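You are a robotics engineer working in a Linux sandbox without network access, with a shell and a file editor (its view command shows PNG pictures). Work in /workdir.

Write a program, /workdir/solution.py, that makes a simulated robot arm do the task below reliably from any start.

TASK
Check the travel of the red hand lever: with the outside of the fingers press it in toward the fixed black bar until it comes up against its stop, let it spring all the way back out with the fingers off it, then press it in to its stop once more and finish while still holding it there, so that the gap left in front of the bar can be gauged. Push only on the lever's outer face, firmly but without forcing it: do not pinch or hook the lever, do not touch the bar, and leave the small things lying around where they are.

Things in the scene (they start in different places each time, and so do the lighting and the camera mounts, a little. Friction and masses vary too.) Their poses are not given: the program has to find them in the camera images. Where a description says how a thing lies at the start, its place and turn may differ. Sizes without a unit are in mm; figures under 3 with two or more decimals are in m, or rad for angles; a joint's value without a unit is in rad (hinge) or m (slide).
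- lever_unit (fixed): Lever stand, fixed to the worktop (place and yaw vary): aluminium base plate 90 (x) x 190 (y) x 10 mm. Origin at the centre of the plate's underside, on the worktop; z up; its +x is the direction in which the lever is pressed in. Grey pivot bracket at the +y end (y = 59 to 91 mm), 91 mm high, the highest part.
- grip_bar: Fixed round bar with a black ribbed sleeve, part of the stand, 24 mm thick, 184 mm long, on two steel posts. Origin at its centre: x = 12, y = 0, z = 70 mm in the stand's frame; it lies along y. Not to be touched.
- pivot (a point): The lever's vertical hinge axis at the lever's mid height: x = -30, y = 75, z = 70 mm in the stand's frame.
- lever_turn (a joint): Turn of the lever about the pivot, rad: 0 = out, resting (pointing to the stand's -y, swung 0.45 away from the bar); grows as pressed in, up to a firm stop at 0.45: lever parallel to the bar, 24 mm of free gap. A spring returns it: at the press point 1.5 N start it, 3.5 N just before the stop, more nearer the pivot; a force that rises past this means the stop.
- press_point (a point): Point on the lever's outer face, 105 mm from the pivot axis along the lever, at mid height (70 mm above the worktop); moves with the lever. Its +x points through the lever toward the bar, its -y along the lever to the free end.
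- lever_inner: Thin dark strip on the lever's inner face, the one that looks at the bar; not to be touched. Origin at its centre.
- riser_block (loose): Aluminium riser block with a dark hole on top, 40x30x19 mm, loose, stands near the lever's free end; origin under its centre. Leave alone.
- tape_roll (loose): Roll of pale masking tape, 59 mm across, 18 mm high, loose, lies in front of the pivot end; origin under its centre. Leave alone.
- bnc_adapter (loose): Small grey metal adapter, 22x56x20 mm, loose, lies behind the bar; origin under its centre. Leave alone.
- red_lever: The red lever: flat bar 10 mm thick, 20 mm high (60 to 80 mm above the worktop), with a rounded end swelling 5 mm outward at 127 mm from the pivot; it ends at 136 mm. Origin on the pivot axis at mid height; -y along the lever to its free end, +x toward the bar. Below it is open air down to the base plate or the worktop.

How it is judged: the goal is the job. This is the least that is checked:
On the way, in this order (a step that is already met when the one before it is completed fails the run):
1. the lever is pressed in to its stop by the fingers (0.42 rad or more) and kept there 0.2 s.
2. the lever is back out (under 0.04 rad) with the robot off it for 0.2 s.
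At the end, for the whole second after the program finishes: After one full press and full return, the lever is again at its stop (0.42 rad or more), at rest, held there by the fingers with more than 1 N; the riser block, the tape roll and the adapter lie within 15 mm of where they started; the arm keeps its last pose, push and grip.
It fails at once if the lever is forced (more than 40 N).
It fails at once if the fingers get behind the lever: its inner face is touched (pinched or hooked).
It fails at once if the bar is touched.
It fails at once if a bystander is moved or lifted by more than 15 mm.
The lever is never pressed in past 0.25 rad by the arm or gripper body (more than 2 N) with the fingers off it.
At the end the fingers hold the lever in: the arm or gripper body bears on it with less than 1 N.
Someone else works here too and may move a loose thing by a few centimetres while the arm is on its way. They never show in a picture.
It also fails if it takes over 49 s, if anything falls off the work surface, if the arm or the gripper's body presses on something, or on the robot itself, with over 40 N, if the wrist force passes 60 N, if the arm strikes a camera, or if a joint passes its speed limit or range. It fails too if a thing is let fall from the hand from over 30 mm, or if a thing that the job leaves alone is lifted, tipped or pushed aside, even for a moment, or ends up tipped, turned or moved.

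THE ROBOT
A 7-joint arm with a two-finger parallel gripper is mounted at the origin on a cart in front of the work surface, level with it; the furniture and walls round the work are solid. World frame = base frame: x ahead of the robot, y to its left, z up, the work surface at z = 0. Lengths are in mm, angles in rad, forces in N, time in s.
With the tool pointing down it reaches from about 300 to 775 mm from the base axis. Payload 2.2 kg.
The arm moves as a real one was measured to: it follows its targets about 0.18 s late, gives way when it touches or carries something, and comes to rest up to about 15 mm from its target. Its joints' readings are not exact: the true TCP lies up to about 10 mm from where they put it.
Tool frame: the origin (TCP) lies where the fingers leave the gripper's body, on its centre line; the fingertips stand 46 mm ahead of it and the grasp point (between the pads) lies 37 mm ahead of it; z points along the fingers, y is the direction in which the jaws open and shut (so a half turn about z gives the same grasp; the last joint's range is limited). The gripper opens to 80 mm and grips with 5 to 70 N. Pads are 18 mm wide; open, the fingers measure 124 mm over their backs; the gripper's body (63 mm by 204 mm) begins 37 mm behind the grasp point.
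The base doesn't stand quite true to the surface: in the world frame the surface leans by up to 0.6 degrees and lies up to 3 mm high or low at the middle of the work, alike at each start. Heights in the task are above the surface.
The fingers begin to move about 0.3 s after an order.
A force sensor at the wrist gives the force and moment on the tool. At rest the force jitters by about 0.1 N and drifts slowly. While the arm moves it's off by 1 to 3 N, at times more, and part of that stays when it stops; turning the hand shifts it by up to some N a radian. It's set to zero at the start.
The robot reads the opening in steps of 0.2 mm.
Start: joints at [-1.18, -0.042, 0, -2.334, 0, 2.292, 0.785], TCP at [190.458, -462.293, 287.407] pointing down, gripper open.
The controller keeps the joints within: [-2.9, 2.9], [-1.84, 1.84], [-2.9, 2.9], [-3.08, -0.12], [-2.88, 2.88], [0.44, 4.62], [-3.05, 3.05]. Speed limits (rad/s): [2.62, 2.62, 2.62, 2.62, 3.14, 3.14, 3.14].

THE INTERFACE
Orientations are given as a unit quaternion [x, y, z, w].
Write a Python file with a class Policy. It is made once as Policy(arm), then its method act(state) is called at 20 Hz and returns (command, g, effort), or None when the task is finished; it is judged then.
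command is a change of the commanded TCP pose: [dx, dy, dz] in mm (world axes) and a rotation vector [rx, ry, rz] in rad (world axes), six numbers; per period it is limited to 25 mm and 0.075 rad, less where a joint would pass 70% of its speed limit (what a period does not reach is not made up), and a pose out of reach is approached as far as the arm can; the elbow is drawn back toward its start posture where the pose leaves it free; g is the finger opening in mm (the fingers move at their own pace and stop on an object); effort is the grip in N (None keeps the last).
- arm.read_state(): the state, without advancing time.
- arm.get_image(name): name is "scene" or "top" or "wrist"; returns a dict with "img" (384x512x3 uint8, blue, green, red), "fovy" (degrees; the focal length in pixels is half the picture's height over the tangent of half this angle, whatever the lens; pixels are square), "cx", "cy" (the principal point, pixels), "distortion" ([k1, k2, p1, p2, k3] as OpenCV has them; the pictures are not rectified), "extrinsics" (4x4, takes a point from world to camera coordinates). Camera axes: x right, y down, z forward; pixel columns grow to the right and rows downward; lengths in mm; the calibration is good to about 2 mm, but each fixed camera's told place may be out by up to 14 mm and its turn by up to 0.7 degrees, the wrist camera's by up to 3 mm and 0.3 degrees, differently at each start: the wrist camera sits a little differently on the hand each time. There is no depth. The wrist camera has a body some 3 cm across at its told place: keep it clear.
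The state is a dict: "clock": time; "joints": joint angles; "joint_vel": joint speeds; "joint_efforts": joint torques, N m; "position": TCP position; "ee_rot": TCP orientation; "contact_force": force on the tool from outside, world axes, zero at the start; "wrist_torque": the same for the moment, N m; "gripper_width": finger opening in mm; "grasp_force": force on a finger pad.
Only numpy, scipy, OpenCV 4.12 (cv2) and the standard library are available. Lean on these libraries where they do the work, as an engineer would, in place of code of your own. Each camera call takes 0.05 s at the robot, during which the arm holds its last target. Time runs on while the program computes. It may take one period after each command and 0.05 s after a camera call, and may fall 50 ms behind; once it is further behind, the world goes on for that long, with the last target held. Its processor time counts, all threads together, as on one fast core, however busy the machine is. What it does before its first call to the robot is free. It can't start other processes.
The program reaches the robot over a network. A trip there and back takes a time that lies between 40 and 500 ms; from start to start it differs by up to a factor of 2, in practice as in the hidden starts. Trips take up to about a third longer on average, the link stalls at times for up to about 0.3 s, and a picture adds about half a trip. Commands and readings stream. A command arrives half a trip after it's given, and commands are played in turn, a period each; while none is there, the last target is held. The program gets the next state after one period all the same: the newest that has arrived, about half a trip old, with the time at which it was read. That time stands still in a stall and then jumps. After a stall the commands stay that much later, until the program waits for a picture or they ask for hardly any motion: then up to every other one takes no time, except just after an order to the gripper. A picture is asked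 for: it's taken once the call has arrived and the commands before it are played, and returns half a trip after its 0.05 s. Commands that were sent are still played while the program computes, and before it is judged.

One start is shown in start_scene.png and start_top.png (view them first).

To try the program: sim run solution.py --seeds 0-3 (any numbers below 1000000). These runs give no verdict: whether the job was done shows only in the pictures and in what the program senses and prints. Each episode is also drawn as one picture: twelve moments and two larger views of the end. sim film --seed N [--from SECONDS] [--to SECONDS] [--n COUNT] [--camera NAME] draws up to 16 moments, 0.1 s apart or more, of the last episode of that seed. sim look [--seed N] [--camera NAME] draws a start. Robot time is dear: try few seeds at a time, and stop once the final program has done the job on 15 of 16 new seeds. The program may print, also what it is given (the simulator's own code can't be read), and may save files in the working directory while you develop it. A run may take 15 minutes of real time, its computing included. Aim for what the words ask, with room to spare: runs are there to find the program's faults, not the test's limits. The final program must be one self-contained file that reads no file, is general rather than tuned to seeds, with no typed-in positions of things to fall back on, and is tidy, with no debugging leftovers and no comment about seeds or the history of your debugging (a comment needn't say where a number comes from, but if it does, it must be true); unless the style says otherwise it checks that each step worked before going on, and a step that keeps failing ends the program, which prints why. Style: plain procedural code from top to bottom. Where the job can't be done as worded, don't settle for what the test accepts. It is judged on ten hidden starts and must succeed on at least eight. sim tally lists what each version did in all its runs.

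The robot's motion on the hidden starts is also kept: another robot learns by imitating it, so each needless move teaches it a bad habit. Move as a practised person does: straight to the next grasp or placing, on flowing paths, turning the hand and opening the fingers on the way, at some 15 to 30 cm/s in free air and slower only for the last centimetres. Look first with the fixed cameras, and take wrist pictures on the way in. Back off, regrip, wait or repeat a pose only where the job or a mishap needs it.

View /workdir/start_scene.png

View /workdir/start_top.png

```bash
cd /workdir; ls -la; sim --help; sim run --help; sim look --help; sim film --help; python3 -c "import cv2,scipy,numpy;print(cv2.__version__,scipy.__version__,numpy.__version__)"; nproc
```

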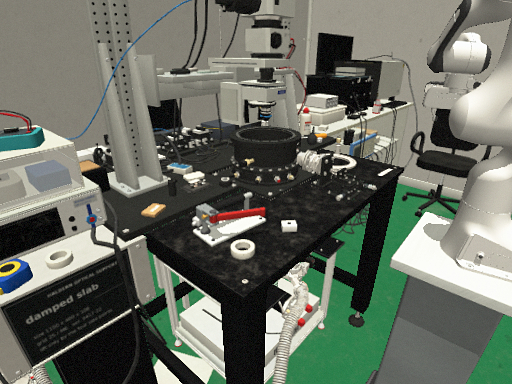

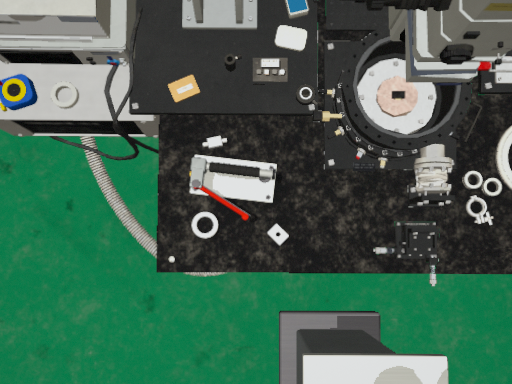

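```text
total 676
drwxr-xr-x  3 agent agent   4096 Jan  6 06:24 .
drwxr-xr-x 23 root  root    4096 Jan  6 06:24 ..
drwxr-xr-x  2 agent agent   4096 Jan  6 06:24 pics
-rw-r--r--  1 agent agent 378671 Jan  1  1970 start_scene.png
-rw-r--r--  1 agent agent 297176 Jan  1  1970 start_top.png
usage: sim [-h] {run,look,film,tally} ...

positional arguments:
  {run,look,film,tally}

options:
  -h, --help            show this help message and exit
usage: sim run [-h] [--seeds SEEDS] [--film] program

positional arguments:
  program

options:
  -h, --help     show this help message and exit
  --seeds SEEDS
  --film
usage: sim look [-h] [--seed SEED] [--camera CAMERA]

options:
  -h, --help       show this help message and exit
  --seed SEED
  --camera CAMERA
usage: sim film [-h] [--seed SEED] [--from START] [--to STOP] [--n N]
                [--camera CAMERA]

options:
  -h, --help       show this help message and exit
  --seed SEED
  --from START
  --to STOP
  --n N
  --camera CAMERA
4.12.0 1.16.1 2.3.5
4
```

```bash
cd /workdir; mkdir -p dev; cat > dev/grab.py <<'E'
import numpy as np, cv2, pickle, time, os
class Policy:
    def __init__(s, arm):
        s.arm=arm
    def act(s, st):
        print(st)
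        d={}
        for n in ['top','scene','wrist']:
            d[n]=s.arm.get_image(n)
            print(n,{k:v for k,v in d[n].items() if k!='img'}, s.arm.read_state()['clock'])
        d['st']=st
        k=len([f for f in os.listdir('/workdir/dev') if f.startswith('g_')])
        pickle.dump(d,open('/workdir/dev/g_%d.pkl'%k,'wb'))
        return None
E
sim run dev/grab.py --seeds 0-3; ls dev pics
```

```text
seed 0: ran (1.67 s)
  peaks (forces smoothed over 0.04 s; joint_speed as a share of its limit): {'wrist_N': 0.04, 'joint_speed': 0.0}
  printed:
    {'clock': 0.0, 'joints': array([-1.18012040e+00, -4.26094513e-02,  1.38799638e-04, -2.33747848e+00,
           -1.77825619e-07,  2.29231240e+00,  7.85438276e-01]), 'joint_vel': array([-0.00350415, -0.00182687, -0.00288006, -0.00012625,  0.00184594,
            0.00543383,  0.00037434]), 'joint_efforts': array([-1.02246221e-01, -2.68571599e+01, -1.22437107e-01,  2.11029364e+01,
            4.67775232e-01,  2.38191284e+00,  1.14584819e-02]), 'position': array([ 190.02610848, -461.22080986,  286.42751553]), 'ee_rot': array([ 8.30933633e-01, -5.56370078e-01, -1.06390755e-03, -7.08661619e-04]), 'contact_force': array([0., 0., 0.]), 'wrist_torque': array([-0.00165366, -0.00106965, -0.00248737]), 'grasp_force': 0.0, 'gripper_width': 80.608}
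    top {'fovy': 34.77587732262179, 'cx': 260.3078177253643, 'cy': 194.8127119725816, 'distortion': array([0.07334549, 0.        , 0.        , 0.        , 0.        ]), 'extrinsics': array([[-3.02986183e-03, -9.99994863e-01,  1.04556395e-03,
             2.80121363e+02],
           [-9.94081696e-01,  2.89840058e-03, -1.08596417e-01,
             5.14619714e+02],
           [ 1.08592828e-01, -1.36840812e-03, -9.94085371e-01,
             1.33511254e+03],
           [ 0.00000000e+00,  0.00000000e+00,  0.00000000e+00,
             1.00000000e+00]])} 0.1
    scene {'fovy': 64.01145688532623, 'cx': 256.65873924651515, 'cy': 197.07340426915155, 'distortion': array([-0.07554652,  0.        ,  0.        ,  0.        ,  0.        ]), 'extrinsics': array([[-7.74892490e-01, -6.31515079e-01, -2.70246855e-02,
             5.19882793e+02],
           [-2.64634082e-01,  3.62949247e-01, -8.93440903e-01,
             9.86735286e+01],
           [ 5.74029991e-01, -6.85168993e-01, -4.48367059e-01,
             7.60532679e+02],
           [ 0.00000000e+00,  0.00000000e+00,  0.00000000e+00,
             1.00000000e+00]])} 0.2083
    wrist {'fovy': 62.88298578681936, 'cx': 252.10543171256796, 'cy': 186.75865920444267, 'distortion': array([-0.08463422,  0.        ,  0.        ,  0.        ,  0.        ]), 'extrinsics': array([[-9.24585736e-01, -3.80973999e-01, -1.72046836e-04,
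            -8.73596885e+00],
           [-3.57380432e-01,  8.67169881e-01,  3.46836595e-01,
             4.22437716e+02],
           [-1.31986531e-01,  3.20741655e-01, -9.37925555e-01,
             5.08344799e+02],
           [ 0.00000000e+00,  0.00000000e+00,  0.00000000e+00,
             1.00000000e+00]])} 0.35
seed 1: ran (1.73 s)
  peaks (forces smoothed over 0.04 s; joint_speed as a share of its limit): {'wrist_N': 0.04, 'joint_speed': 0.0}
  printed:
    {'clock': 0.0, 'joints': array([-1.18009585e+00, -4.25869462e-02,  1.04553050e-04, -2.33750292e+00,
            6.75915821e-06,  2.29237735e+00,  7.85389738e-01]), 'joint_vel': array([-0.00299997, -0.00054643,  0.00369793,  0.00285645,  0.00227873,
            0.00281675,  0.00136211]), 'joint_efforts': array([-9.91129845e-02, -2.68338457e+01, -1.11229096e-01,  2.11306894e+01,
            4.88543273e-01,  2.39086715e+00,  1.10934434e-02]), 'position': array([ 190.02265737, -461.22359625,  286.41146916]), 'ee_rot': array([ 8.30943182e-01, -5.56355836e-01, -1.05455257e-03, -7.06452232e-04]), 'contact_force': array([0., 0., 0.]), 'wrist_torque': array([ 0.00245456, -0.00561593,  0.00166153]), 'grasp_force': 0.0, 'gripper_width': 80.608}
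    top {'fovy': 34.77587732262179, 'cx': 260.3078177253643, 'cy': 194.8127119725816, 'distortion': array([0.07334549, 0.        , 0.        , 0.        , 0.        ]), 'extrinsics': array([[-1.89667647e-02, -9.99820020e-01, -4.34723538e-04,
             2.80111095e+02],
           [-9.96216826e-01,  1.89352889e-02, -8.48144431e-02,
             4.67199299e+02],
           [ 8.48074099e-02, -1.17557668e-03, -9.96396669e-01,
             1.33701021e+03],
           [ 0.00000000e+00,  0.00000000e+00,  0.00000000e+00,
             1.00000000e+00]])} 0.1083
    scene {'fovy': 64.01145688532623, 'cx': 256.65873924651515, 'cy': 197.07340426915155, 'distortion': array([-0.07554652,  0.        ,  0.        ,  0.        ,  0.        ]), 'extrinsics': array([[-7.41420903e-01, -6.70958805e-01, -1.04559683e-02,
             5.73304794e+02],
           [-2.94409180e-01,  3.39250165e-01, -8.93438616e-01,
             1.12080508e+02],
           [ 6.03007695e-01, -6.59335732e-01, -4.49063595e-01,
             7.39646520e+02],
           [ 0.00000000e+00,  0.00000000e+00,  0.00000000e+00,
             1.00000000e+00]])} 0.25
    wrist {'fovy': 62.88298578681936, 'cx': 252.10543171256796, 'cy': 186.75865920444267, 'distortion': array([-0.08463422,  0.        ,  0.        ,  0.        ,  0.        ]), 'extrinsics': array([[-9.24585704e-01, -3.80974077e-01, -1.72032285e-04,
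            -8.72986554e+00],
           [-3.57380485e-01,  8.67169817e-01,  3.46836701e-01,
             4.22438962e+02],
           [-1.31986611e-01,  3.20741736e-01, -9.37925516e-01,
             5.08342231e+02],
           [ 0.00000000e+00,  0.00000000e+00,  0.00000000e+00,
             1.00000000e+00]])} 0.4083
seed 2: ran (1.68 s)
  peaks (forces smoothed over 0.04 s; joint_speed as a share of its limit): {'wrist_N': 0.04, 'joint_speed': 0.0}
  printed:
    {'clock': 0.0, 'joints': array([-1.18006279e+00, -4.25861056e-02,  1.20346966e-04, -2.33748077e+00,
           -1.99580110e-05,  2.29239705e+00,  7.85406104e-01]), 'joint_vel': array([ 0.00209292,  0.0008292 ,  0.00204156, -0.0026398 ,  0.00185311,
            0.00105752,  0.00029634]), 'joint_efforts': array([-1.02666819e-01, -2.68552455e+01, -1.46074091e-01,  2.11026821e+01,
            4.74162420e-01,  2.38349515e+00, -1.37595694e-02]), 'position': array([ 190.04775145, -461.22567044,  286.42229809]), 'ee_rot': array([ 8.30957151e-01, -5.56335019e-01, -1.04329543e-03, -6.86405305e-04]), 'contact_force': array([0., 0., 0.]), 'wrist_torque': array([ 0.00061817,  0.00322505, -0.00175648]), 'grasp_force': 0.0, 'gripper_width': 80.608}
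    top {'fovy': 34.77587732262179, 'cx': 260.3078177253643, 'cy': 194.8127119725816, 'distortion': array([0.07334549, 0.        , 0.        , 0.        , 0.        ]), 'extrinsics': array([[-3.05388573e-02, -9.99499280e-01, -8.28056713e-03,
             2.83677886e+02],
           [-9.93537688e-01,  3.12606755e-02, -1.09112940e-01,
             4.93900453e+02],
           [ 1.09317161e-01,  4.89487103e-03, -9.93994869e-01,
             1.36166027e+03],
           [ 0.00000000e+00,  0.00000000e+00,  0.00000000e+00,
             1.00000000e+00]])} 0.1
    scene {'fovy': 64.01145688532623, 'cx': 256.65873924651515, 'cy': 197.07340426915155, 'distortion': array([-0.07554652,  0.        ,  0.        ,  0.        ,  0.        ]), 'extrinsics': array([[-7.52362536e-01, -6.58731958e-01, -4.77723782e-03,
             5.30948775e+02],
           [-2.97710000e-01,  3.46477048e-01, -8.89563045e-01,
             1.06390372e+02],
           [ 5.87638810e-01, -6.67851677e-01, -4.56787442e-01,
             7.58923652e+02],
           [ 0.00000000e+00,  0.00000000e+00,  0.00000000e+00,
             1.00000000e+00]])} 0.225
    wrist {'fovy': 62.88298578681936, 'cx': 252.10543171256796, 'cy': 186.75865920444267, 'distortion': array([-0.08463422,  0.        ,  0.        ,  0.        ,  0.        ]), 'extrinsics': array([[-9.24585710e-01, -3.80974060e-01, -1.72122708e-04,
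            -8.72529493e+00],
           [-3.57380547e-01,  8.67169928e-01,  3.46836361e-01,
             4.22439936e+02],
           [-1.31986397e-01,  3.20741457e-01, -9.37925641e-01,
             5.08340412e+02],
           [ 0.00000000e+00,  0.00000000e+00,  0.00000000e+00,
             1.00000000e+00]])} 0.3583
seed 3: ran (1.63 s)
  peaks (forces smoothed over 0.04 s; joint_speed as a share of its limit): {'wrist_N': 0.04, 'joint_speed': 0.0}
  printed:
    {'clock': 0.0, 'joints': array([-1.18008661e+00, -4.25905242e-02,  9.58198175e-05, -2.33748356e+00,
            3.98099561e-05,  2.29236441e+00,  7.85413847e-01]), 'joint_vel': array([ 0.00029321,  0.00150966, -0.00070505, -0.00183705,  0.00018271,
           -0.00189816, -0.00015328]), 'joint_efforts': array([-7.89967744e-02, -2.68452895e+01, -1.33901976e-01,  2.10813903e+01,
            4.73556292e-01,  2.39702732e+00,  1.59592278e-02]), 'position': array([ 190.02700967, -461.22722003,  286.42044452]), 'ee_rot': array([ 8.30930541e-01, -5.56374728e-01, -1.04340762e-03, -7.14109300e-04]), 'contact_force': array([0., 0., 0.]), 'wrist_torque': array([-0.00163362, -0.00227102, -0.00347279]), 'grasp_force': 0.0, 'gripper_width': 80.608}
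    top {'fovy': 34.77587732262179, 'cx': 260.3078177253643, 'cy': 194.8127119725816, 'distortion': array([0.07334549, 0.        , 0.        , 0.        , 0.        ]), 'extrinsics': array([[-1.21644571e-02, -9.99925827e-01,  6.04589755e-04,
             2.65074431e+02],
           [-9.95670268e-01,  1.20569574e-02, -9.21702126e-02,
             4.89442344e+02],
           [ 9.21560866e-02, -1.72317264e-03, -9.95743083e-01,
             1.36385291e+03],
           [ 0.00000000e+00,  0.00000000e+00,  0.00000000e+00,
             1.00000000e+00]])} 0.1
    scene {'fovy': 64.01145688532623, 'cx': 256.65873924651515, 'cy': 197.07340426915155, 'distortion': array([-0.07554652,  0.        ,  0.        ,  0.        ,  0.        ]), 'extrinsics': array([[-7.38678905e-01, -6.73792749e-01,  1.88893435e-02,
             5.50953228e+02],
           [-3.11430565e-01,  3.16300174e-01, -8.96083257e-01,
             1.37710864e+02],
           [ 5.97799698e-01, -6.67800517e-01, -4.43483923e-01,
             7.57039727e+02],
           [ 0.00000000e+00,  0.00000000e+00,  0.00000000e+00,
             1.00000000e+00]])} 0.2083
    wrist {'fovy': 62.88298578681936, 'cx': 252.10543171256796, 'cy': 186.75865920444267, 'distortion': array([-0.08463422,  0.        ,  0.        ,  0.        ,  0.        ]), 'extrinsics': array([[-9.24585736e-01, -3.80973999e-01, -1.72046836e-04,
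            -8.73311456e+00],
           [-3.57380432e-01,  8.67169881e-01,  3.46836595e-01,
             4.22440104e+02],
           [-1.31986531e-01,  3.20741655e-01, -9.37925555e-01,
             5.08343451e+02],
           [ 0.00000000e+00,  0.00000000e+00,  0.00000000e+00,
             1.00000000e+00]])} 0.3167
4 run
dev:
g_0.pkl
g_1.pkl
g_2.pkl
g_3.pkl
grab.py

pics:
```

```bash
cd /workdir; cat > dev/v.py <<'E'
import pickle,cv2,numpy as np
T=[];S=[]
for k in range(4):
    d=pickle.load(open(f'dev/g_{k}.pkl','rb'))
    T.append(d['top']['img']);S.append(d['scene']['img'])
    for n in ['top','scene','wrist']:
        E=d[n]['extrinsics'];print(n,(-E[:3,:3].T@E[:3,3]).round(1))
    from scipy.spatial.transform import Rotation as R
    Tt=np.eye(4);Tt[:3,:3]=R.from_quat(d['st']['ee_rot']).as_matrix();Tt[:3,3]=d['st']['position']
    print(np.linalg.inv(d['wrist']['extrinsics']@Tt).round(3))
print(Tt)
g=lambda A:np.vstack([np.hstack(A[:2]),np.hstack(A[2:])])
cv2.imwrite('dev/t.png',g(T));cv2.imwrite('dev/s.png',g(S));cv2.imwrite('dev/w.png',d['wrist']['img'])
cv2.imwrite('dev/tz.png',g([cv2.resize(t[100:290,130:330],None,fx=3.5,fy=3.5,interpolation=cv2.INTER_CUBIC) for t in T]))
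E
python3 dev/v.py; sim look --seed 0; ls pics
```

View /workdir/dev/t.png

View /workdir/dev/s.png

View /workdir/dev/tz.png

View /workdir/dev/w.png

```text
top [ 350.5  261.4 1409.7]
scene [-14.8 819.7 443.8]
wrist [ 210.  -532.7  330.3]
[[ -0.     -0.939  -0.344  73.572]
 [  1.      0.     -0.      8.784]
 [  0.     -0.344   0.939 -44.028]
 [  0.      0.      0.      1.   ]]
top [ 367.4  280.5 1382.8]
scene [ -7.6 813.6 443.2]
wrist [ 210.  -532.7  330.3]
[[  0.     -0.939  -0.344  73.583]
 [  1.      0.     -0.      8.77 ]
 [  0.     -0.344   0.939 -44.032]
 [  0.      0.      0.      1.   ]]
top [ 357.4  272.8 1371.9]
scene [ 12.  834.3 438.3]
wrist [ 210.  -532.7  330.3]
[[  0.     -0.939  -0.344  73.582]
 [  1.      0.     -0.      8.762]
 [  0.     -0.344   0.939 -44.044]
 [  0.      0.      0.      1.   ]]
top [ 364.9  261.5 1403. ]
scene [ -2.7 833.2 448.7]
wrist [ 210.  -532.7  330.3]
[[  0.     -0.939  -0.344  73.58 ]
 [  1.      0.     -0.      8.763]
 [  0.     -0.344   0.939 -44.035]
 [  0.      0.      0.      1.   ]]
[[ 3.80892148e-01 -9.24618997e-01 -9.39373776e-04  1.90027010e+02]
 [-9.24616016e-01 -3.80893305e-01  2.34780171e-03 -4.61227220e+02]
 [-2.52862324e-03 -2.56991974e-05 -9.99996803e-01  2.86420445e+02]
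 [ 0.00000000e+00  0.00000000e+00  0.00000000e+00  1.00000000e+00]]
picture: /workdir/pics/look_1.png
look_1.png
```

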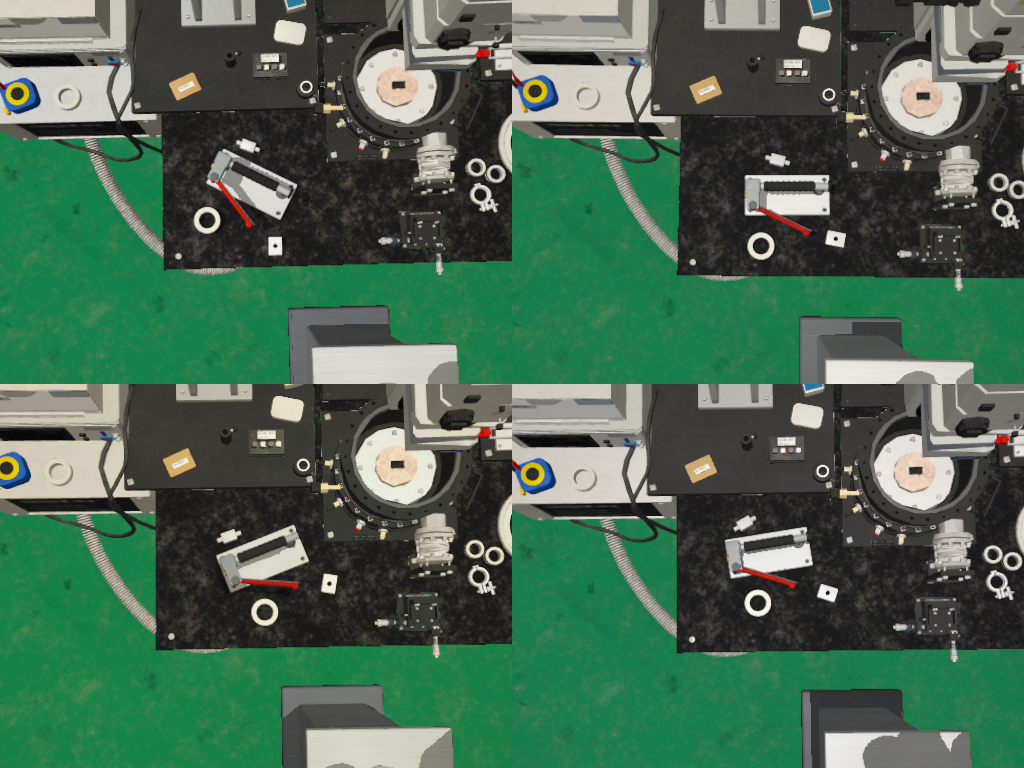

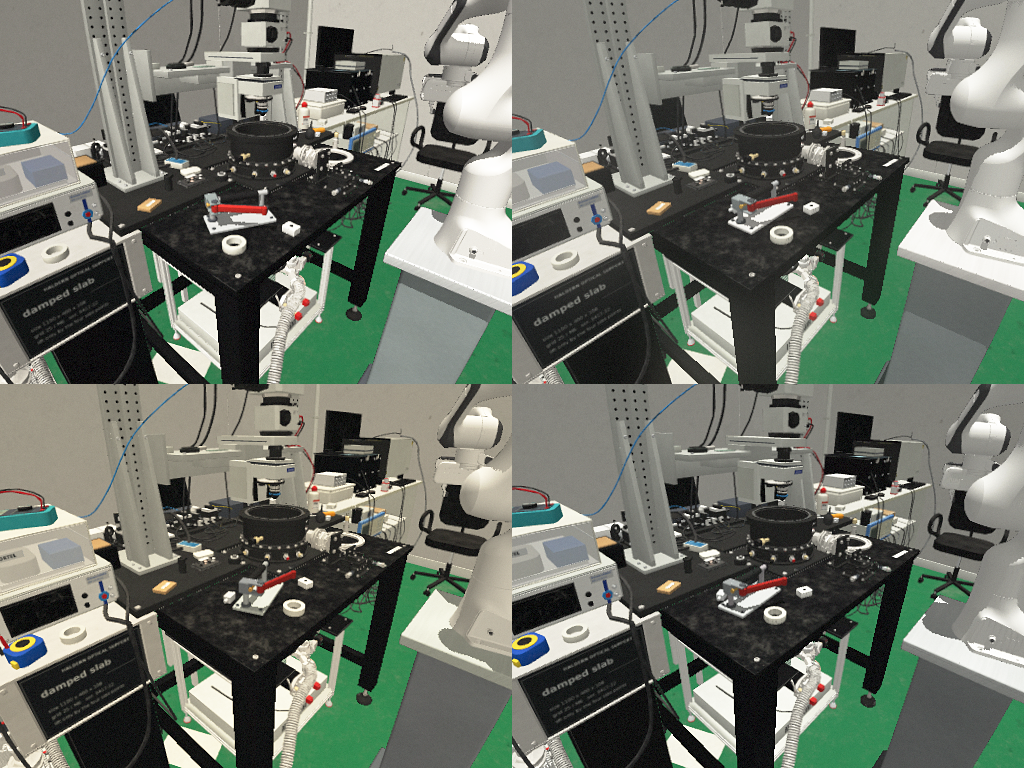

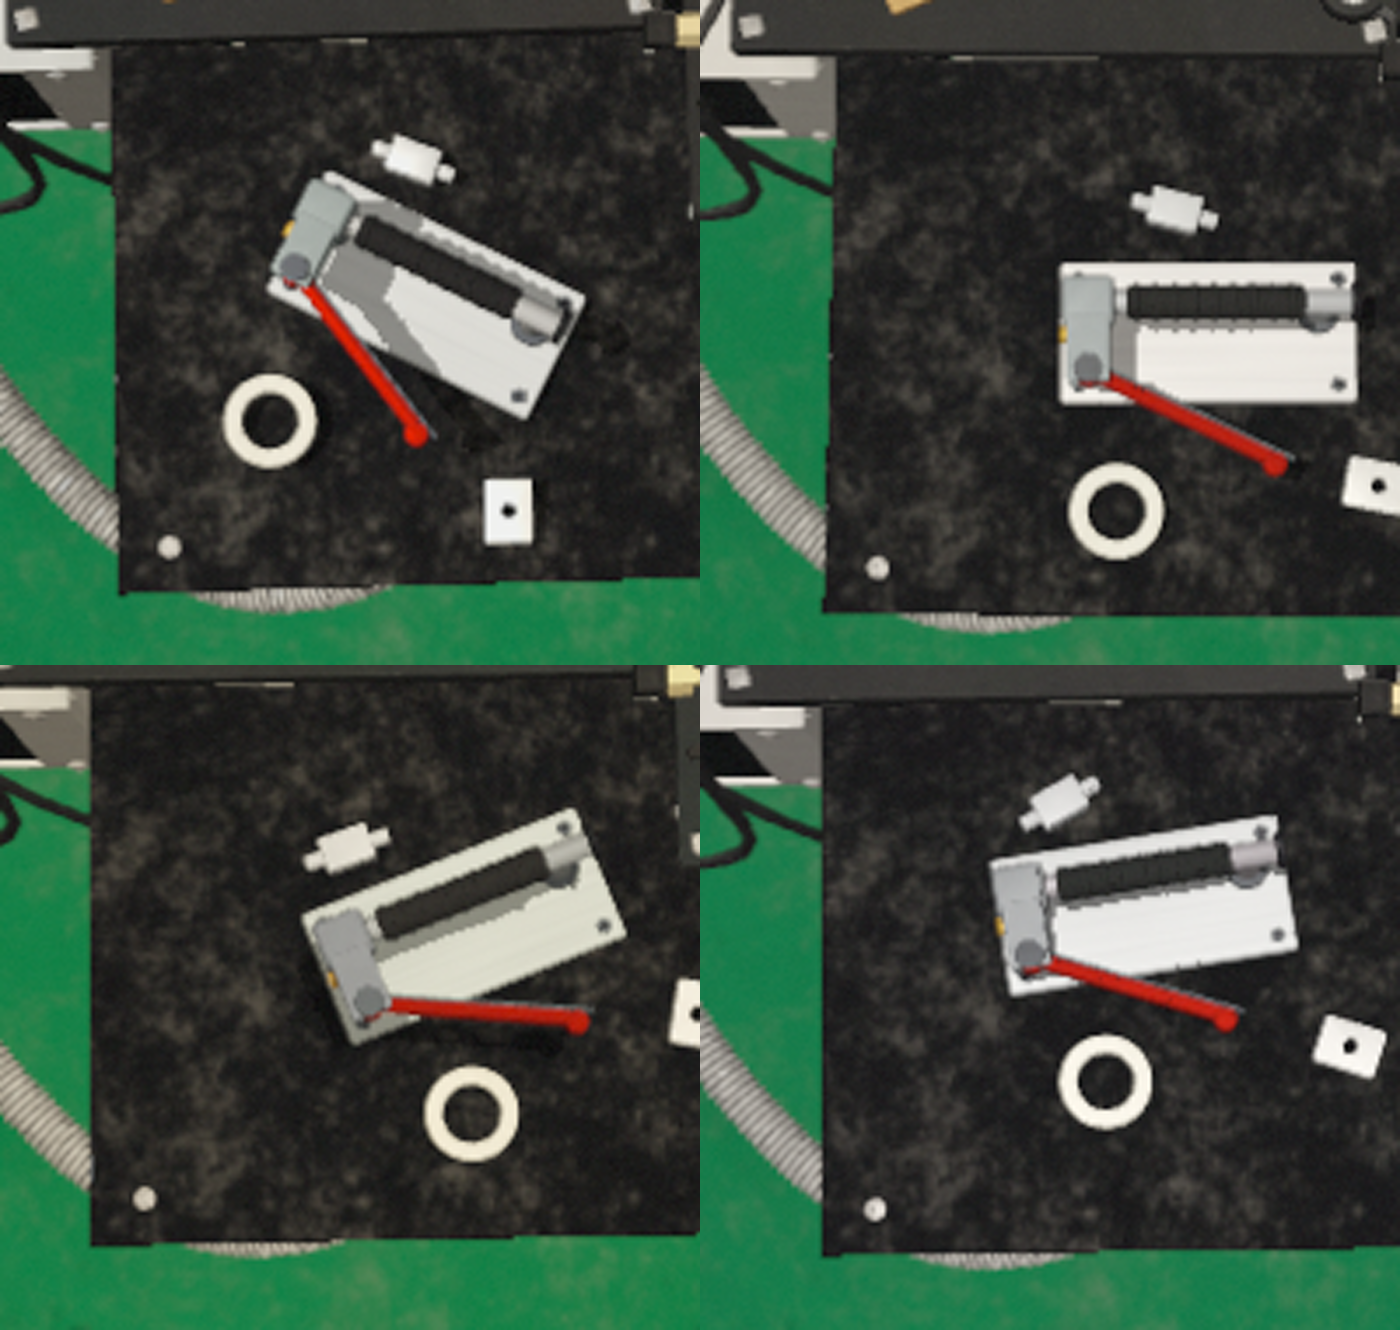

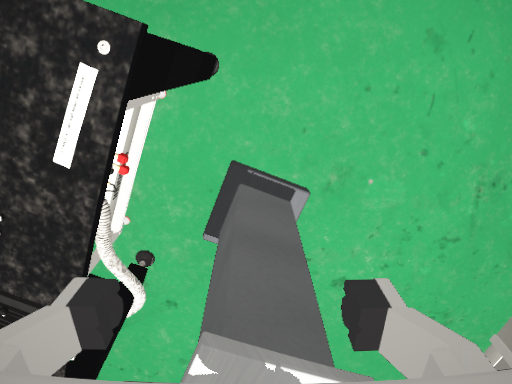

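```bash
cd /workdir; cat > dev/a.py <<'E'
import pickle,cv2,numpy as np
def K(p):
    f=192/np.tan(np.radians(p['fovy'])/2);return np.array([[f,0,p['cx']],[0,f,p['cy']],[0,0,1]])
def onplane(p,px,z):
    n=cv2.undistortPoints(np.float64(px).reshape(-1,1,2),K(p),p['distortion']).reshape(-1,2)
    T=np.linalg.inv(p['extrinsics']);r=np.c_[n,np.ones(len(n))]@T[:3,:3].T
    return T[:3,3]+r*((z-T[2,3])/r[:,2])[:,None]
for k in range(4):
    d=pickle.load(open(f'dev/g_{k}.pkl','rb'));p=d['top']
    im=p['img'].astype(float)
    m=((im[...,2]-np.maximum(im[...,0],im[...,1]))>0.45*im[...,2])&(im[...,2]>60)
    n,l,s,c=cv2.connectedComponentsWithStats(m.astype(np.uint8))
    for i in range(1,n):
        if s[i,4]<15: continue
        v,u=np.nonzero(l==i);P=onplane(p,np.c_[u,v],80)
        print(k,s[i,4],np.round(np.hstack(cv2.minAreaRect(np.float32(P[:,:2]))),1),im[l==i].mean(0).round())
p=pickle.load(open(f'dev/g_0.pkl','rb'))['top']
for name,px,z in [('ring',(396,85),100),('ringfront',(396,135),100),('lens',(435,165),60),('mount',(420,230),40),('scope',(420,70),300),('corner',(165,268),0)]:
    print(name,onplane(p,[px],z).round())
E
python3 dev/a.py
```

View /workdir/pics/look_1.png

```text
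0 121 [ 794.3 -229.5   30.3   20.3   87.4] [ 22.  26. 176.]
0 18 [755.8 829.6  14.3   6.   32.4] [ 18.  11. 103.]
0 282 [479.4 325.6 123.4  14.6  33.2] [ 18.  36. 177.]
1 93 [ 786.8 -236.1   23.5   19.9   89.2] [ 32.  35. 178.]
1 45 [760.8 829.   35.8   7.6  39.8] [ 29.  23. 134.]
1 302 [455.  254.9 122.5  15.1  61.4] [ 27.  37. 160.]
2 108 [ 769.7 -210.7   25.2   21.6   88.2] [ 21.  28. 183.]
2 303 [456.2 252.1 120.7  15.1  85.1] [ 24.  36. 156.]
3 120 [ 786.8 -243.8   30.1   20.    88.6] [ 29.  30. 178.]
3 36 [742.4 814.4  24.6   7.4  49.4] [ 27.  19. 126.]
3 292 [491.5 268.9 124.1  15.1  70.8] [ 29.  38. 167.]
ring [[725. -34. 100.]]
ringfront [[615. -29. 100.]]
lens [[ 553. -119.   60.]]
mount [[412. -83.  40.]]
scope [[695. -34. 300.]]
corner [[345. 491.   0.]]
```

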